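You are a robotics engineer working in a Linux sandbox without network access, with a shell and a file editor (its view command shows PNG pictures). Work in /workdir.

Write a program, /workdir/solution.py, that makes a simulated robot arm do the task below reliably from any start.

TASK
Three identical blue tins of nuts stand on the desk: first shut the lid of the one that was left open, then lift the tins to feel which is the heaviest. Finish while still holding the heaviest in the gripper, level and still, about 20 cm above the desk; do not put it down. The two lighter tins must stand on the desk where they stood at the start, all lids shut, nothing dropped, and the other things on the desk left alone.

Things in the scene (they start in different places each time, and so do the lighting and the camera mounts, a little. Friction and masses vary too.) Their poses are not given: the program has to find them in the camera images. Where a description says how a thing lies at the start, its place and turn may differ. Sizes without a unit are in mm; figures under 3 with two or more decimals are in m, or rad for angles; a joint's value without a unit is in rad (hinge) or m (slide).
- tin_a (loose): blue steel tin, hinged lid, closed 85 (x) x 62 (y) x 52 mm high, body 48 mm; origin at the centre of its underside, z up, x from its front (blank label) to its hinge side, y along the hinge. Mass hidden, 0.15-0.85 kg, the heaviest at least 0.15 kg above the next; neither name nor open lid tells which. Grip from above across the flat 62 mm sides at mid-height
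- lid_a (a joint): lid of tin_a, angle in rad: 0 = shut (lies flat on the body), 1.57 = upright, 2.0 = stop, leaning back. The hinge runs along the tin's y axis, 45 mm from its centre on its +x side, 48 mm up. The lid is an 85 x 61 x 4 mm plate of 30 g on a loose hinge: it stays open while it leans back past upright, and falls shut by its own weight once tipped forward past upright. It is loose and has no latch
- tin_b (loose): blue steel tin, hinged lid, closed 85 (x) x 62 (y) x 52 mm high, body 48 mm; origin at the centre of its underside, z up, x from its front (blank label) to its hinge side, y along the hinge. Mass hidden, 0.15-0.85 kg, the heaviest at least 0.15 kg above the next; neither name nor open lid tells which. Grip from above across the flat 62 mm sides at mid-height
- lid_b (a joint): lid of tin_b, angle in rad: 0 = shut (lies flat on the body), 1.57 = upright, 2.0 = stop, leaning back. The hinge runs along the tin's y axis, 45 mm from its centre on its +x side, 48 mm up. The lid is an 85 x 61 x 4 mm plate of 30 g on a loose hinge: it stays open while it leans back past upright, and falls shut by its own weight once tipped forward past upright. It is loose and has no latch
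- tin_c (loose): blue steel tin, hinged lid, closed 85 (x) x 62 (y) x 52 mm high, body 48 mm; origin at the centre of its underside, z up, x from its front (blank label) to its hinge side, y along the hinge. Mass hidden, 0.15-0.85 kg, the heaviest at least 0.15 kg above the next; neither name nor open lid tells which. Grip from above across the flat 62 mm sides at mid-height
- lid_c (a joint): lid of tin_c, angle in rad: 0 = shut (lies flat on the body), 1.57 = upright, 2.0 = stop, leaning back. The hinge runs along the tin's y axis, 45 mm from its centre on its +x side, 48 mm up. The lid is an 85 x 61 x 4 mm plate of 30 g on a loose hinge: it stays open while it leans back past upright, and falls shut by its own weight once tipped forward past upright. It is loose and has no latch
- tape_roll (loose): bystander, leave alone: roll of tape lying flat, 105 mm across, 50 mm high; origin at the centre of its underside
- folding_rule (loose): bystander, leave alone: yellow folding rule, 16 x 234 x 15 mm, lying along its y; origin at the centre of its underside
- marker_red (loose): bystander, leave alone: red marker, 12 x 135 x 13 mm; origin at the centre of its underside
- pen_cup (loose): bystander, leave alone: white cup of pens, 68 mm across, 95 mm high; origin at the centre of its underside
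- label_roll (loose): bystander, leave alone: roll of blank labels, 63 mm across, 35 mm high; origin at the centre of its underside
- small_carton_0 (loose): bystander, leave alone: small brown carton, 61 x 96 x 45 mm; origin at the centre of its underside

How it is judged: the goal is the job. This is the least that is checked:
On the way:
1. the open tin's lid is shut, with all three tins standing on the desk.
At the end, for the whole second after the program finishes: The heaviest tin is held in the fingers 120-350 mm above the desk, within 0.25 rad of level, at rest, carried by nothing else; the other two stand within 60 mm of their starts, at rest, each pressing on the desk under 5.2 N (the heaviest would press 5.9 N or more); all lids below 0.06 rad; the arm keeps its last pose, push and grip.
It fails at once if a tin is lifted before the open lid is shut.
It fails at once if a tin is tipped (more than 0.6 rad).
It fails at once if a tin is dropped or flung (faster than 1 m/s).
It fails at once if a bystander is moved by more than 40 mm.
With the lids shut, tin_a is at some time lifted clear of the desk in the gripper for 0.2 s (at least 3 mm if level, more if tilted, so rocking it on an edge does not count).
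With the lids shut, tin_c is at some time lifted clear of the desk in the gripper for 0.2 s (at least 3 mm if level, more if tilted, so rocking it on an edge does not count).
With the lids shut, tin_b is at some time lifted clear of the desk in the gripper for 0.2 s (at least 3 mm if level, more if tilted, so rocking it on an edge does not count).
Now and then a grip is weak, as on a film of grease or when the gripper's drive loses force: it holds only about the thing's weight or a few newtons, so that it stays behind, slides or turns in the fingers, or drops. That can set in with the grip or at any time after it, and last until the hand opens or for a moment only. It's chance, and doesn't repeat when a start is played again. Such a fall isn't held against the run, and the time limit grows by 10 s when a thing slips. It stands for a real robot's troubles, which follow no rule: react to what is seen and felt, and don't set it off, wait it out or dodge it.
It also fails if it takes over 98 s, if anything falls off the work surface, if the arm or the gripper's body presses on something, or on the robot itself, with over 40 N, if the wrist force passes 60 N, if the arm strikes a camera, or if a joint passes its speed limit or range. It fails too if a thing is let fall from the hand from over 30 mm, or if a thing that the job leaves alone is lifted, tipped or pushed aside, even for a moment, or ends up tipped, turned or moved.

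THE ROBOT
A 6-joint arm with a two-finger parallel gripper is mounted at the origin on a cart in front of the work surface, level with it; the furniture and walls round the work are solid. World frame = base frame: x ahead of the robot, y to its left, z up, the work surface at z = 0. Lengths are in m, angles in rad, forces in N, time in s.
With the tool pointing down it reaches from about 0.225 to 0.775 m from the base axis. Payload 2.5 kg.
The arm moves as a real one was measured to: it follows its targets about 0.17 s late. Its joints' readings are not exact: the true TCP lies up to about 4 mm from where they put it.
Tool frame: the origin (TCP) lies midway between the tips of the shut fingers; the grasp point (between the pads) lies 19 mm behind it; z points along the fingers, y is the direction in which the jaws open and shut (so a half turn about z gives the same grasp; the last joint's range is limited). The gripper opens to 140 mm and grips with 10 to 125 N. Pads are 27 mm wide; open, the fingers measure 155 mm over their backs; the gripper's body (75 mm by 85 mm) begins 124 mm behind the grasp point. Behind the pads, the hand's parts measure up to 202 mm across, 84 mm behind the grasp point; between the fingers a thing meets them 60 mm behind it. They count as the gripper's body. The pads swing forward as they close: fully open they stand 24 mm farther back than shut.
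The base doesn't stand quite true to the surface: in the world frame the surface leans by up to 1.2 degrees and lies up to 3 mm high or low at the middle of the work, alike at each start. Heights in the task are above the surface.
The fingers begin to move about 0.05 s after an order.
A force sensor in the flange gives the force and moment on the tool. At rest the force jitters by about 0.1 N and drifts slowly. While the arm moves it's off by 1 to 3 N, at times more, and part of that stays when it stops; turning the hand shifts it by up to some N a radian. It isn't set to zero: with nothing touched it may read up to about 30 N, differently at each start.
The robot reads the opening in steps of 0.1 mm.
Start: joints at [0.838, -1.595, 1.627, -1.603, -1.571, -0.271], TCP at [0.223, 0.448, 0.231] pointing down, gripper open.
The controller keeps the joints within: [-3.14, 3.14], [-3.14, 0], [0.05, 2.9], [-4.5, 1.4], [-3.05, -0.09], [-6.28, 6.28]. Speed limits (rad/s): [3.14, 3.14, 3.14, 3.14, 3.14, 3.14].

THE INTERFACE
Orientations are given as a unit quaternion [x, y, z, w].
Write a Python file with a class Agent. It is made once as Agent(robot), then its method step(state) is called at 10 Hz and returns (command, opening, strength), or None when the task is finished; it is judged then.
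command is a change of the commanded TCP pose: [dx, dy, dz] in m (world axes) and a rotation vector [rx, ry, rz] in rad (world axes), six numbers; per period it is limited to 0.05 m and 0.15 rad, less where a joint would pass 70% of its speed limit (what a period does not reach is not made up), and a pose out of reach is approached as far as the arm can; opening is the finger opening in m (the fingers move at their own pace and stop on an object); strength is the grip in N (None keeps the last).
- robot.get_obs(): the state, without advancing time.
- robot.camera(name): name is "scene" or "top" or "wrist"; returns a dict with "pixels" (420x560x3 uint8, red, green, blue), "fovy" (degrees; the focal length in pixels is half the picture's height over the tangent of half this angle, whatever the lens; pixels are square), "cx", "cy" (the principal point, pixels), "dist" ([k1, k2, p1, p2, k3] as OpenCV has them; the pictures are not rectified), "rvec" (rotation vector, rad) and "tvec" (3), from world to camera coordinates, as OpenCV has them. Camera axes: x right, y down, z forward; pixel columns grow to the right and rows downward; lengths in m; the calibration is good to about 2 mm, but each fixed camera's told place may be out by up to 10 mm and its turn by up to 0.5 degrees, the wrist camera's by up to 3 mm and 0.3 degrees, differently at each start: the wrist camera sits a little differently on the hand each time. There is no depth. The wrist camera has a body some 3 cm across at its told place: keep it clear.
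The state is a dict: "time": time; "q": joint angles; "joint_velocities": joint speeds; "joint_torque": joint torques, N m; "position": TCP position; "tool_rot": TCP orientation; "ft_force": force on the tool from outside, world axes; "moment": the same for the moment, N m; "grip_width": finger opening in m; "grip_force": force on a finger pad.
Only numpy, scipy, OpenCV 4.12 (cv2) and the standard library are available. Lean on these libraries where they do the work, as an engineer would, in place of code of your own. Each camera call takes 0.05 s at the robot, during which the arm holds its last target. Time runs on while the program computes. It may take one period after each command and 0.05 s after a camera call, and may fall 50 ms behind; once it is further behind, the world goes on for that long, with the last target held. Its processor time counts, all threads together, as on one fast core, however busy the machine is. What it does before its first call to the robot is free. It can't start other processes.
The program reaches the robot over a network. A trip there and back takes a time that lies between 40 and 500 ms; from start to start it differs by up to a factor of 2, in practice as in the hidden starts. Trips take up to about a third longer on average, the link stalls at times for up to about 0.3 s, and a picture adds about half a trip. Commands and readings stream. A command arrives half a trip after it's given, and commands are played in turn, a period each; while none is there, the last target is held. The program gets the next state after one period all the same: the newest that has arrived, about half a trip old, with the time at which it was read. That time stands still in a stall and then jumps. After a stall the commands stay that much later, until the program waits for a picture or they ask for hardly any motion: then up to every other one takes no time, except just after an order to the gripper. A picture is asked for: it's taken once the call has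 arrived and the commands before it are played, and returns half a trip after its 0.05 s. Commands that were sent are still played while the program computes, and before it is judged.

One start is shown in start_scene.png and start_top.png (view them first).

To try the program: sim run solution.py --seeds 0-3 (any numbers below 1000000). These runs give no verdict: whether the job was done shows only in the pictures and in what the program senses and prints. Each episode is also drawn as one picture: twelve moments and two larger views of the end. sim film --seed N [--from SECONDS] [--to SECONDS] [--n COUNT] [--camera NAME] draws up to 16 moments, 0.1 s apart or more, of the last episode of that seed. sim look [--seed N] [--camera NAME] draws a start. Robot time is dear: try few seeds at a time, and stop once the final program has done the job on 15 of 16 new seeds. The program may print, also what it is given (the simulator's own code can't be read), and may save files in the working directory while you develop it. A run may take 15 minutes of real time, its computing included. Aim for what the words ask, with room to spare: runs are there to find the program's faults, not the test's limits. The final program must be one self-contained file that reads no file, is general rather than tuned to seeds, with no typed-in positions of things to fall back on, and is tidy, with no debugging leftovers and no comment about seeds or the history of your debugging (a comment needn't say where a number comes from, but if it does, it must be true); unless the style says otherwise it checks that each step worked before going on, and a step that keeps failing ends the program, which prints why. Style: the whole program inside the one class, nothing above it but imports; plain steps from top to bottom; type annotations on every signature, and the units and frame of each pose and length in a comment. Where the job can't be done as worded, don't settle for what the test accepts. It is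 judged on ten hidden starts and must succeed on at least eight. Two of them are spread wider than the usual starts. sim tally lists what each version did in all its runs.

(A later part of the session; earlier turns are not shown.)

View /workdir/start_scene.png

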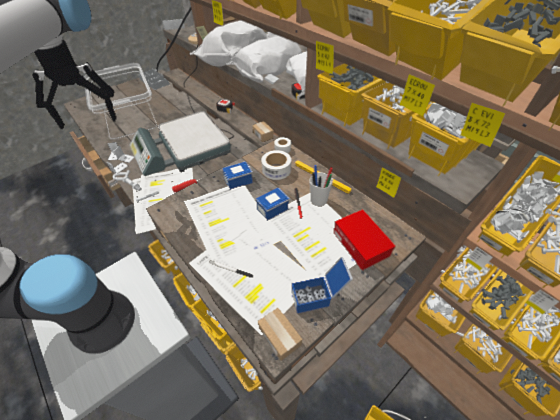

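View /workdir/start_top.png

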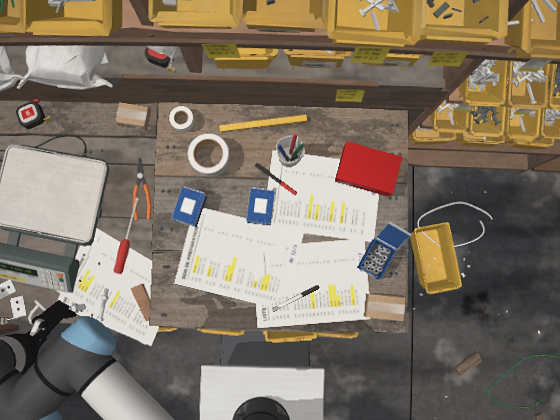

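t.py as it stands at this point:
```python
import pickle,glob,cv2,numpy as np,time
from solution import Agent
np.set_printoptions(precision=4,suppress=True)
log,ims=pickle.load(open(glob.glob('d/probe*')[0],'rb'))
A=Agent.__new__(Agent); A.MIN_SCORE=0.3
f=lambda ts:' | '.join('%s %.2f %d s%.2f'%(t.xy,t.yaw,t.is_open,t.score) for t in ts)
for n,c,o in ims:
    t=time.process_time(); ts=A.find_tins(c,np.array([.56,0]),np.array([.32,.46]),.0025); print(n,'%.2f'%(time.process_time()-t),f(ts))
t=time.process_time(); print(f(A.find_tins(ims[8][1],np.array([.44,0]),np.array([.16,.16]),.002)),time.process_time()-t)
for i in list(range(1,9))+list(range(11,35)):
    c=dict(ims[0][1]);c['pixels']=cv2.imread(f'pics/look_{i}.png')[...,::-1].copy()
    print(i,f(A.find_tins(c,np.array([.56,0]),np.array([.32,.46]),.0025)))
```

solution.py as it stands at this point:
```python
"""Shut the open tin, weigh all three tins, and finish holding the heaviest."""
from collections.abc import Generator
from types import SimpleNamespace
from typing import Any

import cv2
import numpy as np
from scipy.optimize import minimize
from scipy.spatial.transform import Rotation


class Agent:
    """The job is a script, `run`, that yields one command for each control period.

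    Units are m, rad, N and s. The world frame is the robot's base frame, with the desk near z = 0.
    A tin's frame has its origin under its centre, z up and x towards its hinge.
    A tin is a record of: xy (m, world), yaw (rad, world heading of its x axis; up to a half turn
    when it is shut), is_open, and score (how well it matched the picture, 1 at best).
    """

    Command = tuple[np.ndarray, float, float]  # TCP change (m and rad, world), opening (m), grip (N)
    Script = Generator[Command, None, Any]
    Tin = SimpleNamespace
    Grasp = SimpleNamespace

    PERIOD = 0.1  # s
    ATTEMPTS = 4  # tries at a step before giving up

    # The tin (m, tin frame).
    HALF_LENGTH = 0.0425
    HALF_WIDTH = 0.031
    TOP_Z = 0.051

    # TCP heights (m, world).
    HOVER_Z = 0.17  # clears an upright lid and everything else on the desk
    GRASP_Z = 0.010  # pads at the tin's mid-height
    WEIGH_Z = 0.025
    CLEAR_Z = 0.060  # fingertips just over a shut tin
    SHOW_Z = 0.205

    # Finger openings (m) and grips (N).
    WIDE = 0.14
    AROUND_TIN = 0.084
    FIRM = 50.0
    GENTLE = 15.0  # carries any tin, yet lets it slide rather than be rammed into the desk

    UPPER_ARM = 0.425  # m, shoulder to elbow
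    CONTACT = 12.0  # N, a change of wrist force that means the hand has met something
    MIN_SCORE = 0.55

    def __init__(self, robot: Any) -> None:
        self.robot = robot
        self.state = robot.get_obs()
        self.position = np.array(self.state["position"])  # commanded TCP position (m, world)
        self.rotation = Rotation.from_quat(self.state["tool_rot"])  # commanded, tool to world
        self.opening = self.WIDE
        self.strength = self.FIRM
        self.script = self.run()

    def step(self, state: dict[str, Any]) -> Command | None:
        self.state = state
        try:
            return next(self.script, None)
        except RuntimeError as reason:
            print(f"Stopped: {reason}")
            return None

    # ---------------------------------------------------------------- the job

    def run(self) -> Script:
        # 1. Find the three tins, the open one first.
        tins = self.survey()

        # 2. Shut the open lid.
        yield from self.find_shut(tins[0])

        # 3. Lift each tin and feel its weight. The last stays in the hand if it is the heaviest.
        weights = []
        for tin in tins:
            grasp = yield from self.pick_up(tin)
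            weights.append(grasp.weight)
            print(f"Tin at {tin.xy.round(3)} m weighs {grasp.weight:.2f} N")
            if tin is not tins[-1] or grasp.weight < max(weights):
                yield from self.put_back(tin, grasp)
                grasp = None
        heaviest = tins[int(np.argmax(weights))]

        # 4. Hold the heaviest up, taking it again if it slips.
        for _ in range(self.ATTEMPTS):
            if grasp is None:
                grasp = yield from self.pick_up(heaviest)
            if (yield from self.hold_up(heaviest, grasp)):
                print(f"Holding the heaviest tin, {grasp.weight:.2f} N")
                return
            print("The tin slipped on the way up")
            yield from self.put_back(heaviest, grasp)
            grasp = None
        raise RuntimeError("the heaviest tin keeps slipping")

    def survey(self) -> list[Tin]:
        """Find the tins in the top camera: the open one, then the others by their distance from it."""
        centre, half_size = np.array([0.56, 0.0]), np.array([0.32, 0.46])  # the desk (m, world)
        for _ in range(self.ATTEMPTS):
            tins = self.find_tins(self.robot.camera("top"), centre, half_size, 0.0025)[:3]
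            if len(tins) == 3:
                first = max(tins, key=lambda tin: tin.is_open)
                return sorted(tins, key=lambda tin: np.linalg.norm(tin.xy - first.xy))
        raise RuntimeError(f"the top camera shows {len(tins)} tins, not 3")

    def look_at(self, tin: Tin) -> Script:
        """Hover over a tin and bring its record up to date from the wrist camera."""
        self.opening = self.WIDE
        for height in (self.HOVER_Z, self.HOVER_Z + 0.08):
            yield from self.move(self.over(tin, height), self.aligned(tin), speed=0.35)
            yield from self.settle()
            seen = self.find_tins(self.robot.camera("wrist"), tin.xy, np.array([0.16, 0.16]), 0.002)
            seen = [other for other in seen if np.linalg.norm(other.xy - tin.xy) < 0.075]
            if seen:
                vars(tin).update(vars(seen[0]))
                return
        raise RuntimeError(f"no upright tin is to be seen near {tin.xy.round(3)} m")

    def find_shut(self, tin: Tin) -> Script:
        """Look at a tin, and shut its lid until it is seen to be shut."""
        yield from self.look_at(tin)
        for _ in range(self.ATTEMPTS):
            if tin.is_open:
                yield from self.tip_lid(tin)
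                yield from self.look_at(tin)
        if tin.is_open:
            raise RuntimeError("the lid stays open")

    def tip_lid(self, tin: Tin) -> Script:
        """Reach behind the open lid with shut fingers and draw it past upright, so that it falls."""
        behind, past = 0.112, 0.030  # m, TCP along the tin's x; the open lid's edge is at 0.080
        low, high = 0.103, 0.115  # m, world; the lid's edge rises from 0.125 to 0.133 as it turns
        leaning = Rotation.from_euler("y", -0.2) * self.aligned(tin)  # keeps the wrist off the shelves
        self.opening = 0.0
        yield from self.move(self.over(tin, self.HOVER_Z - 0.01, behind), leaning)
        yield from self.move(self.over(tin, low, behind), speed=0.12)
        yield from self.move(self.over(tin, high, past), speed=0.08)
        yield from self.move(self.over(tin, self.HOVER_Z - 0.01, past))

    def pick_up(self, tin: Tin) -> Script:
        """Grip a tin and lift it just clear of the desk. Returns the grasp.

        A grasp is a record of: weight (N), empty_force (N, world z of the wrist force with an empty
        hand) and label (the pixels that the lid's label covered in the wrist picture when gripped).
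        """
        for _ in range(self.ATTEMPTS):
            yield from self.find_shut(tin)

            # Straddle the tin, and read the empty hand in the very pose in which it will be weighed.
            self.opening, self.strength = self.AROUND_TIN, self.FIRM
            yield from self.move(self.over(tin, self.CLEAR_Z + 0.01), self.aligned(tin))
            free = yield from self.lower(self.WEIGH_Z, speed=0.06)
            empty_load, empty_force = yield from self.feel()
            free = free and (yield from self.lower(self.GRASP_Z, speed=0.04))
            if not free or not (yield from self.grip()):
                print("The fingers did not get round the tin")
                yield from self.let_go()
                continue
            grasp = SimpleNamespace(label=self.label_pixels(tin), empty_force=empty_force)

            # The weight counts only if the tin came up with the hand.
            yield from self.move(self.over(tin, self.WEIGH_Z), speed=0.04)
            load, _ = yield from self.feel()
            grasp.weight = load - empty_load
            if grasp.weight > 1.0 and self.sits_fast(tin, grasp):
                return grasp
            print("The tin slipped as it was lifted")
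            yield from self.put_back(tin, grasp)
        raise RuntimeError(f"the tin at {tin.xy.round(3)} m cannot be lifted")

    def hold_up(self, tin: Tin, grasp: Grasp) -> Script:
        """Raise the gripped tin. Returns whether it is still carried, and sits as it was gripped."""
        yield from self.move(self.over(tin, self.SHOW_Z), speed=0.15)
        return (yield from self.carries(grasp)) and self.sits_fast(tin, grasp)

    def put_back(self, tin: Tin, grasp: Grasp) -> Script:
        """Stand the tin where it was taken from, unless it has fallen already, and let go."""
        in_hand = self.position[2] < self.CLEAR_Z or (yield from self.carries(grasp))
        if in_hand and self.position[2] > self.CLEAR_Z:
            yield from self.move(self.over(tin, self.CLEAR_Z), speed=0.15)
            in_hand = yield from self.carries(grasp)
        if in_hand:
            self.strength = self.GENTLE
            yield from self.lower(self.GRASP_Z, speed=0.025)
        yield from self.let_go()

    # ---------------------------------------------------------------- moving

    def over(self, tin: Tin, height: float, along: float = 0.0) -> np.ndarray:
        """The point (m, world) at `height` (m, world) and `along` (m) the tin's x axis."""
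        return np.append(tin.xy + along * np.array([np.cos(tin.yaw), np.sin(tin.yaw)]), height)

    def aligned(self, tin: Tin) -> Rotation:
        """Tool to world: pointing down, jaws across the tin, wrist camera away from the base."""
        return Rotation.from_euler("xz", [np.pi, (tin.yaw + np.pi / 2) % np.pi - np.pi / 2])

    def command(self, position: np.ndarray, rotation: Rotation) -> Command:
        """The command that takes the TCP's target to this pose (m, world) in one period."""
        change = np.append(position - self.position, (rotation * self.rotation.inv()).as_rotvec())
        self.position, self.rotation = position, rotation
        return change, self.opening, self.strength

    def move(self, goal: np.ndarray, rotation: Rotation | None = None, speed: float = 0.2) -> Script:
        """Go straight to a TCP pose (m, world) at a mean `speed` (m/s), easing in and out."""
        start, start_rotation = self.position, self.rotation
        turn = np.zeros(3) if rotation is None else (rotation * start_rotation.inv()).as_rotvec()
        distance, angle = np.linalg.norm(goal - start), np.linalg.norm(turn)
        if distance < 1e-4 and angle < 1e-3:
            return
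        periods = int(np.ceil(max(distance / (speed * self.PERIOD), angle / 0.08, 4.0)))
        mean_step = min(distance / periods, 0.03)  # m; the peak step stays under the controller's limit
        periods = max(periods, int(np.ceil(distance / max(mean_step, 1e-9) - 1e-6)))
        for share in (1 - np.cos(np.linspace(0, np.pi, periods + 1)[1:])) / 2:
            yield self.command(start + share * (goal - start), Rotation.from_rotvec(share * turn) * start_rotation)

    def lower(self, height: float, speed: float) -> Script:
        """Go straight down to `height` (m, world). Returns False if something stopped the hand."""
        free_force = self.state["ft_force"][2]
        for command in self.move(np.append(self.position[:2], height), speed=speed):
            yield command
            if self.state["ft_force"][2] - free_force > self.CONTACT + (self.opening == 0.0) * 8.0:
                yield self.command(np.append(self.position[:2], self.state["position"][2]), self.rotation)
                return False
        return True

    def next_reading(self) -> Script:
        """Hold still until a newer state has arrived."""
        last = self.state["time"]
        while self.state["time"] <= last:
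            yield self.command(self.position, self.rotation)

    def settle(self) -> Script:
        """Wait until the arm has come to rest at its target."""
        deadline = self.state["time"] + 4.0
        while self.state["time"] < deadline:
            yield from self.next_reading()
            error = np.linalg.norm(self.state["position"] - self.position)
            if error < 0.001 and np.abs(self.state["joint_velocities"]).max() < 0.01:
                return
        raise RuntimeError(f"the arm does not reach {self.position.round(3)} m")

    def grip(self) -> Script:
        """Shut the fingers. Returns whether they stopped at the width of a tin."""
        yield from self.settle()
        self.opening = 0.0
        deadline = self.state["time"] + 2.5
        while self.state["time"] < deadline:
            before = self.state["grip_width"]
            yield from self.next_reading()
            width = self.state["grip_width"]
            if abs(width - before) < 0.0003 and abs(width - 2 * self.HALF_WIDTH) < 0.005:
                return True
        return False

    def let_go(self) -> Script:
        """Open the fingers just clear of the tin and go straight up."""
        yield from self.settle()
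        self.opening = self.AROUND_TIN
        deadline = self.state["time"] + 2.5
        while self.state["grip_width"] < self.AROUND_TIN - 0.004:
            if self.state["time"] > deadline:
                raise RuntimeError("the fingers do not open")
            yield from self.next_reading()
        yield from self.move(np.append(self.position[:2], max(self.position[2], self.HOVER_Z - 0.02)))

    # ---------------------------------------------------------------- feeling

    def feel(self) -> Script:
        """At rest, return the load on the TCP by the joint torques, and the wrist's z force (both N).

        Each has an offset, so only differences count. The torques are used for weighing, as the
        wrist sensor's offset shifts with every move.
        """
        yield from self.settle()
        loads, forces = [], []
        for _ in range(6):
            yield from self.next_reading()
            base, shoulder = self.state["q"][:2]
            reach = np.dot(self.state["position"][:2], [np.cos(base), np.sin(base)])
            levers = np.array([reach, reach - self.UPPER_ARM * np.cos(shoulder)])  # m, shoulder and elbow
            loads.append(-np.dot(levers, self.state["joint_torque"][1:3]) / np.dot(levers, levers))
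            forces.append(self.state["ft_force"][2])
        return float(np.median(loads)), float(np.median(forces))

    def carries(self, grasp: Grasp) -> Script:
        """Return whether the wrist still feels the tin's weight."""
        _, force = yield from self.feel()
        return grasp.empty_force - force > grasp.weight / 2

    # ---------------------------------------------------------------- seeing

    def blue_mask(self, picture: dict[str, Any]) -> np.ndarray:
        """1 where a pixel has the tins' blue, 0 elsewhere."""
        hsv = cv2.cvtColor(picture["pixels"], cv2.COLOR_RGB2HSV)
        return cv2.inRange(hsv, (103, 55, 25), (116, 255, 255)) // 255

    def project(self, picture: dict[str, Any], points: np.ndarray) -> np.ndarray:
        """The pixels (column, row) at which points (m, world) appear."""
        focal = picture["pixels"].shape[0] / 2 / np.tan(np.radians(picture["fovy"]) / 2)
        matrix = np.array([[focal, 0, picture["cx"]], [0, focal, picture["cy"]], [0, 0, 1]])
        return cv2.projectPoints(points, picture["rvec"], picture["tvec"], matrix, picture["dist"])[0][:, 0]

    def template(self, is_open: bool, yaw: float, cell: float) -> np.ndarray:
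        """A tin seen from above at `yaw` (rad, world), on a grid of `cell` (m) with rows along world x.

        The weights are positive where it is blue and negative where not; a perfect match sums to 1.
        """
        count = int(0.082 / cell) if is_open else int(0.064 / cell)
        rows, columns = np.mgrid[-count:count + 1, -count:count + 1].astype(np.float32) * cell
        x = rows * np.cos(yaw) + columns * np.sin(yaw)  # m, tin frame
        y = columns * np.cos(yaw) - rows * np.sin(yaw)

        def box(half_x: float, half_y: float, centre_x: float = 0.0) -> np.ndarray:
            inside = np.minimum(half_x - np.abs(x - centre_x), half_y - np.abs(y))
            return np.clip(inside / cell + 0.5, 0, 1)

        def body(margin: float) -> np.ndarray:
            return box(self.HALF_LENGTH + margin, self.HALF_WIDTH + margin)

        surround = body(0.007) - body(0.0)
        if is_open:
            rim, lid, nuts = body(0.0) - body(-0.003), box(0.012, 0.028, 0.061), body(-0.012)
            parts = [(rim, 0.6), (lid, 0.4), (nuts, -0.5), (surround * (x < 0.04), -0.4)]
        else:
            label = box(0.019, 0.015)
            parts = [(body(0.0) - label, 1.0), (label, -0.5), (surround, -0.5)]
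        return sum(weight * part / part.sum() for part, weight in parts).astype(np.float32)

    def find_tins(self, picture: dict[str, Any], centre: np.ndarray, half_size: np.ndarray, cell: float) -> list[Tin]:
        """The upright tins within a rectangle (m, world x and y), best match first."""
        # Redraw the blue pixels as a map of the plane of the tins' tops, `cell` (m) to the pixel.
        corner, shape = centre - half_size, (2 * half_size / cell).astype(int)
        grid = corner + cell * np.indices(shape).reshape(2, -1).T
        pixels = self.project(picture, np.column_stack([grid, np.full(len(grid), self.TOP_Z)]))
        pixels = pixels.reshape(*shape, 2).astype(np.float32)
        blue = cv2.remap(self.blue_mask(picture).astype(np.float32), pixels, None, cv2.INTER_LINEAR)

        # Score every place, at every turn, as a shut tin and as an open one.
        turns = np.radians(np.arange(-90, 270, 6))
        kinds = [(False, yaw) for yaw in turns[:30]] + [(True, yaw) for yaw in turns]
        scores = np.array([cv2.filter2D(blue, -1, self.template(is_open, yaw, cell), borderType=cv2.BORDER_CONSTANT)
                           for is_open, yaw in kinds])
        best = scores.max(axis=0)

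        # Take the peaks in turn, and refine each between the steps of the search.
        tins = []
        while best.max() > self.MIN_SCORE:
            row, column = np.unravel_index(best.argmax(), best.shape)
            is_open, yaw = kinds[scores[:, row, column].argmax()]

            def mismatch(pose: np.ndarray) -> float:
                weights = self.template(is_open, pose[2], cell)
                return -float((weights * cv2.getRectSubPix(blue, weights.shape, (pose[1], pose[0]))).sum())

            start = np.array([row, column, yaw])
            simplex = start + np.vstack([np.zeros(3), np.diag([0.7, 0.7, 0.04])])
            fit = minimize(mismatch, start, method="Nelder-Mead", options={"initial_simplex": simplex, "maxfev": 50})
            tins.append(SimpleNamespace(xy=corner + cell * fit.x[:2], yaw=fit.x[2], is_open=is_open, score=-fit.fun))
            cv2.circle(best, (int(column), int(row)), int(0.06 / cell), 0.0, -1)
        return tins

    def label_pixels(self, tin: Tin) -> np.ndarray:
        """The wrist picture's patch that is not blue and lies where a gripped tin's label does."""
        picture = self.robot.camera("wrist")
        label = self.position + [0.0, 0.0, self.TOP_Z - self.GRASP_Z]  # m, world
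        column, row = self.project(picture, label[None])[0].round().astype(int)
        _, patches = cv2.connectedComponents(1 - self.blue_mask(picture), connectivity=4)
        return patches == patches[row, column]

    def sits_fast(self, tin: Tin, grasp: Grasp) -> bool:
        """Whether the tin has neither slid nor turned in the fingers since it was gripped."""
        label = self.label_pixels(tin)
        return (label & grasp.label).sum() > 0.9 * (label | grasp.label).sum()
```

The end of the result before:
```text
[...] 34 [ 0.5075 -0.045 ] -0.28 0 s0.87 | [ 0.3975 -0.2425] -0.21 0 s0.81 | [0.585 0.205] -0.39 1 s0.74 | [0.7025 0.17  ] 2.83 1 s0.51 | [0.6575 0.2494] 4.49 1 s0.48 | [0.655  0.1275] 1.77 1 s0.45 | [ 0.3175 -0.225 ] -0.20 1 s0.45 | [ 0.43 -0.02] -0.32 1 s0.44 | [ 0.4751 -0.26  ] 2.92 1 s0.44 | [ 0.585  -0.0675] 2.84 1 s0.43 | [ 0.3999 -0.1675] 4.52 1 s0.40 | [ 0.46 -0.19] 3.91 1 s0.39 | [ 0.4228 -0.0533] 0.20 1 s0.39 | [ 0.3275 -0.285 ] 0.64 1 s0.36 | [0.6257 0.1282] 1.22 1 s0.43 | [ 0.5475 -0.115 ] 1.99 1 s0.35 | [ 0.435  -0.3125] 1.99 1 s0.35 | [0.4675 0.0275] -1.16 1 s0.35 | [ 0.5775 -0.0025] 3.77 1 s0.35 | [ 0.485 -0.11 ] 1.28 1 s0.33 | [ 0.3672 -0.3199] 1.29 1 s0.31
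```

```bash
cd /workdir; python3 - <<'E'
s=open('solution.py').read()
def rep(a,b):
    global s
    assert a in s,a
    s=s.replace(a,b)
a=s.index("    def find_tins"); b=s.index("    def label_pixels")
s=s[:a]+'''    def find_tins(self, picture: dict[str, Any], centre: np.ndarray, half_size: np.ndarray) -> list[Tin]:
        """The upright tins within a rectangle (m, world x and y), best match first."""
        # Redraw the blue pixels as a map of the plane of the tins' tops.
        corner, shape = centre - half_size, (2 * half_size / self.CELL).astype(int)
        grid = corner + self.CELL * np.indices(shape).reshape(2, -1).T  # m, world
        pixels = self.project(picture, np.column_stack([grid, np.full(len(grid), self.TOP_Z)]))
        pixels = pixels.reshape(*shape, 2).astype(np.float32)
        blue = cv2.remap(self.blue_mask(picture).astype(np.float32), pixels, None, cv2.INTER_LINEAR)

        # Score every place, at every turn, as a shut tin and as an open one.
        scores = [np.array([cv2.filter2D(blue, -1, template, borderType=cv2.BORDER_CONSTANT) for template in kind])
                  for kind in self.templates]
        best_of_kind = np.array([kind.max(axis=0) for kind in scores])
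        best = np.pad(best_of_kind.max(axis=0)[1:-1, 1:-1], 1)

        # Take the peaks in turn, each placed between the steps of the search by its neighbours.
        tins = []
        while best.max() > self.MIN_SCORE:
            row, column = np.unravel_index(best.argmax(), best.shape)
            is_open = bool(best_of_kind[:, row, column].argmax())
            score = scores[is_open]
            turn = score[:, row, column].argmax()
            row_shift = self.vertex(score[turn, row - 1:row + 2, column])
            column_shift = self.vertex(score[turn, row, column - 1:column + 2])
            turn_shift = self.vertex(score[:, row, column].take([turn - 1, turn, turn + 1], mode="wrap"))
            tins.append(SimpleNamespace(xy=corner + self.CELL * np.array([row + row_shift, column + column_shift]),
                                        yaw=self.TURN * (turn + turn_shift), is_open=is_open, score=best.max()))
            cv2.circle(best, (int(column), int(row)), int(0.06 / self.CELL), 0.0, -1)
        return tins

    def vertex(self, values: np.ndarray) -> float:
        """How many steps from the middle of three samples the parabola through them peaks."""
        before, middle, after = values
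        return float(np.clip((after - before) / max(2 * (2 * middle - before - after), 1e-6), -0.5, 0.5))

'''+s[b:]
rep("from scipy.optimize import minimize\n","")
rep("    MIN_SCORE = 0.55\n","""
    # The search for tins in a picture.
    CELL = 0.0025  # m
    TURN = np.pi / 30  # rad
    MIN_SCORE = 0.6
""")
rep("""        self.robot = robot
""","""        cv2.setNumThreads(1)
        self.templates = [[self.template(is_open, self.TURN * turn) for turn in range(count)]
                          for is_open, count in ((False, 30), (True, 60))]
        self.robot = robot
""")
rep("yaw: float, cell: float)","yaw: float)")
rep("on a grid of `cell` (m) with","on the search grid, with")
rep("int(0.082 / cell) if is_open else int(0.064 / cell)","int((0.082 if is_open else 0.064) / self.CELL)")
rep("astype(np.float32) * cell","astype(np.float32) * self.CELL")
rep("inside / cell","inside / self.CELL")
rep(", half_size, 0.0025)",", half_size)")
rep("np.array([0.16, 0.16]), 0.002)","np.array([0.15, 0.15]))")
rep("speed=0.35","speed=0.3")
rep("""angle / 0.08, 4.0)))
        mean_step = min(distance / periods, 0.03)  # m; the peak step stays under the controller's limit
        periods = max(periods, int(np.ceil(distance / max(mean_step, 1e-9) - 1e-6)))
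""","""angle / 0.06, 4.0)))
""")
rep(""" > self.CONTACT + (self.opening == 0.0) * 8.0:
                yield self.command(np.append(self.position[:2], self.state["position"][2]), self.rotation)
""",""" > self.CONTACT:
""")
rep("CONTACT = 12.0","CONTACT = 10.0")
rep("""            free = yield from self.lower(self.WEIGH_Z, speed=0.06)
            empty_load, empty_force = yield from self.feel()
            free = free and (yield from self.lower(self.GRASP_Z, speed=0.04))
            if not free or not (yield from self.grip()):
                print("The fingers did not get round the tin")
""","""            free = yield from self.lower(self.WEIGH_Z, speed=0.06)
            if free:
                empty_load, empty_force = yield from self.feel()
                free = yield from self.lower(self.GRASP_Z, speed=0.04)
            if not free:
                print("The fingers met something on the way down")
                yield from self.move(self.over(tin, self.HOVER_Z))
                continue
            if not (yield from self.grip()):
                print("The fingers did not shut on the tin")
""")
rep("self.label_pixels(tin)","self.label_pixels()");rep("label_pixels(self, tin: Tin)","label_pixels(self)")
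rep("sits_fast(tin, grasp)","sits_fast(grasp)");rep("sits_fast(self, tin: Tin, grasp","sits_fast(self, grasp")
open('solution.py','w').write(s)
E
cat > t.py <<'E'
import pickle,glob,cv2,numpy as np,time,cProfile
from solution import Agent
np.set_printoptions(precision=4,suppress=True)
log,ims=pickle.load(open(glob.glob('d/probe*')[0],'rb'))
class R:
    def get_obs(s): return log[0]
A=Agent(R())
f=lambda ts:' | '.join('%s %.3f %d s%.2f'%(t.xy,t.yaw,t.is_open,t.score) for t in ts)
for n,c,o in ims:
    t=time.process_time(); ts=A.find_tins(c,np.array([.56,0]),np.array([.32,.46])); print(n,'%.2f'%(time.process_time()-t),f(ts))
for d in (0,.0008,.0016):
  t=time.process_time(); print(f(A.find_tins(ims[8][1],np.array([.44+d,d]),np.array([.15,.15]))),time.process_time()-t)
E
python3 t.py
cat > devtail.py <<'E'

import pickle, time
Base=Agent
class Agent(Base):
    def __init__(s,robot):
        s.log=[]; s.ims=[]
        class P:
            def get_obs(_): return robot.get_obs()
            def camera(_,n):
                c=robot.camera(n); s.ims.append((n,c,s.state)); return c
        super().__init__(P())
    def step(s,st):
        s.log.append((st,s.position,s.opening,s.strength)); r=super().step(st)
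        if r is None:
            n='d/run_%d.pkl'%(time.time()*100%1e8); pickle.dump((s.log,s.ims),open(n,'wb')); print(n,'t=%.1f'%st['time'])
        return r
    def find_tins(s,*a):
        ts=super().find_tins(*a); print('  %.1f'%s.state['time'],' | '.join('%s %.3f %d s%.2f'%(t.xy.round(4),t.yaw,t.is_open,t.score) for t in ts)); return ts
    def label_pixels(s):
        l=super().label_pixels(); p=getattr(s,'pl',l); s.pl=l
        print('  %.1f label area %d iou %.3f w %.4f gf %.1f'%(s.state['time'],l.sum(),(l&p).sum()/(l|p).sum(),s.state['grip_width'],s.state['grip_force'])); return l
    def feel(s):
        r=yield from super().feel(); print('  %.1f feel z %.3f load %.2f ft %.2f'%(s.state['time'],s.position[2],*r)); return r
E
cat solution.py devtail.py > dev.py; sim run dev.py --seeds 0-1
```

```text
top 0.95 [0.4363 0.0127] 0.317 0 s0.86 | [ 0.4948 -0.184 ] 2.792 0 s0.81 | [0.5939 0.0844] 5.631 1 s0.79
scene 0.85 [ 0.4894 -0.1845] 2.777 0 s0.78 | [0.4329 0.0177] 0.305 0 s0.76
wrist 0.96 
wrist 0.90 [0.584 0.09 ] 5.621 1 s0.83 | [0.4255 0.0134] 0.322 0 s0.77
top 0.87 [0.4364 0.0124] 0.317 0 s0.85 | [ 0.4949 -0.184 ] 2.792 0 s0.81 | [0.594  0.0844] 5.631 1 s0.80
wrist 0.96 [0.4272 0.0175] 0.320 0 s0.83 | [ 0.4883 -0.182 ] 2.814 0 s0.81
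wrist 0.93 [ 0.4873 -0.1831] 2.819 0 s0.84 | [0.4269 0.0151] 0.325 0 s0.64
scene 0.92 [ 0.4894 -0.1846] 2.771 0 s0.78 | [0.4329 0.0177] 0.300 0 s0.75
wrist 0.93 [0.4264 0.015 ] 0.320 0 s0.89 | [ 0.4873 -0.1831] 2.819 0 s0.84
[0.4264 0.015 ] 0.320 0 s0.89 0.17585377800000046
[0.4265 0.0151] 0.320 0 s0.89 0.18118567900000038
[0.4262 0.0149] 0.319 0 s0.89 0.1809934559999995
seed 0: stopped at 25.74 s: the force at the wrist passed 60 N (25.74 s, 0.49 s of it while the program computed)
  peaks (forces smoothed over 0.04 s; joint_speed as a share of its limit): {'wrist_N': 61.65, 'joint_speed': 0.34}
  printed:
      0.0 [0.4363 0.0127] 0.317 0 s0.86 | [ 0.4948 -0.184 ] 2.792 0 s0.81 | [0.5939 0.0844] 5.631 1 s0.79
      3.9 [0.5872 0.0903] 5.625 1 s0.83
      7.7 [0.5869 0.0904] 2.483 0 s0.89
      8.5 [0.5867 0.0904] 2.480 0 s0.90
      11.2 feel z 0.025 load 56.38 ft -9.08
      12.6 label area 4036 iou 1.000 w 0.0606 gf 53.3
      14.3 feel z 0.025 load 60.55 ft -14.15
      14.3 label area 4038 iou 0.999 w 0.0605 gf 52.6
    Tin at [0.587 0.09 ] m weighs 4.17 N
      18.8 [0.4266 0.0136] 0.319 0 s0.89
      21.6 feel z 0.025 load 45.66 ft -9.13
      22.9 label area 4048 iou 0.965 w 0.0606 gf 51.1
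      24.7 feel z 0.025 load 52.29 ft -16.54
      24.7 label area 3928 iou 0.914 w 0.0602 gf 61.1
    Tin at [0.427 0.014] m weighs 6.63 N
seed 1: ran (34.7 s, 0.41 s of it while the program computed)
  peaks (forces smoothed over 0.04 s; joint_speed as a share of its limit): {'wrist_N': 16.05, 'joint_speed': 0.41}
  printed:
      0.0 [ 0.433 -0.017] 0.371 0 s0.85 | [ 0.4675 -0.147 ] 0.165 0 s0.84 | [0.4555 0.1332] 5.984 1 s0.81
      3.3 [0.4604 0.1286] 5.970 1 s0.82
      7.1 [0.4598 0.1291] 2.834 0 s0.89
      7.7 [0.4596 0.1291] 2.828 0 s0.92
      10.3 feel z 0.025 load 49.45 ft -1.50
      11.5 label area 4085 iou 1.000 w 0.0606 gf 52.6
      13.1 feel z 0.025 load 52.80 ft -5.50
      13.1 label area 4085 iou 0.999 w 0.0606 gf 52.0
    Tin at [0.46  0.129] m weighs 3.35 N
      16.8 [ 0.4361 -0.0254] 0.376 0 s0.87
      19.3 feel z 0.025 load 46.46 ft -2.05
      20.5 label area 4017 iou 0.968 w 0.0606 gf 51.5
      22.1 feel z 0.025 load 48.15 ft -4.05
      22.1 label area 4020 iou 0.997 w 0.0606 gf 50.9
    Tin at [ 0.436 -0.025] m weighs 1.69 N
      25.2 [ 0.4724 -0.1553] 0.161 0 s0.86
      27.8 feel z 0.025 load 50.69 ft -2.27
      29.2 label area 3924 iou 0.976 w 0.0605 gf 52.5
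      30.9 feel z 0.025 load 57.81 ft -9.89
      30.9 label area 3919 iou 0.998 w 0.0605 gf 51.3
    Tin at [ 0.472 -0.155] m weighs 7.12 N
      33.2 feel z 0.205 load 53.94 ft -9.34
      33.2 label area 3916 iou 0.999 w 0.0605 gf 51.3
    Holding the heaviest tin, 7.12 N
    d/run_21517035.pkl t=33.2
seed 0 drawn, picture: /workdir/pics/film_3_0.png
seed 1 drawn, picture: /workdir/pics/film_3_1.png
2 run
```

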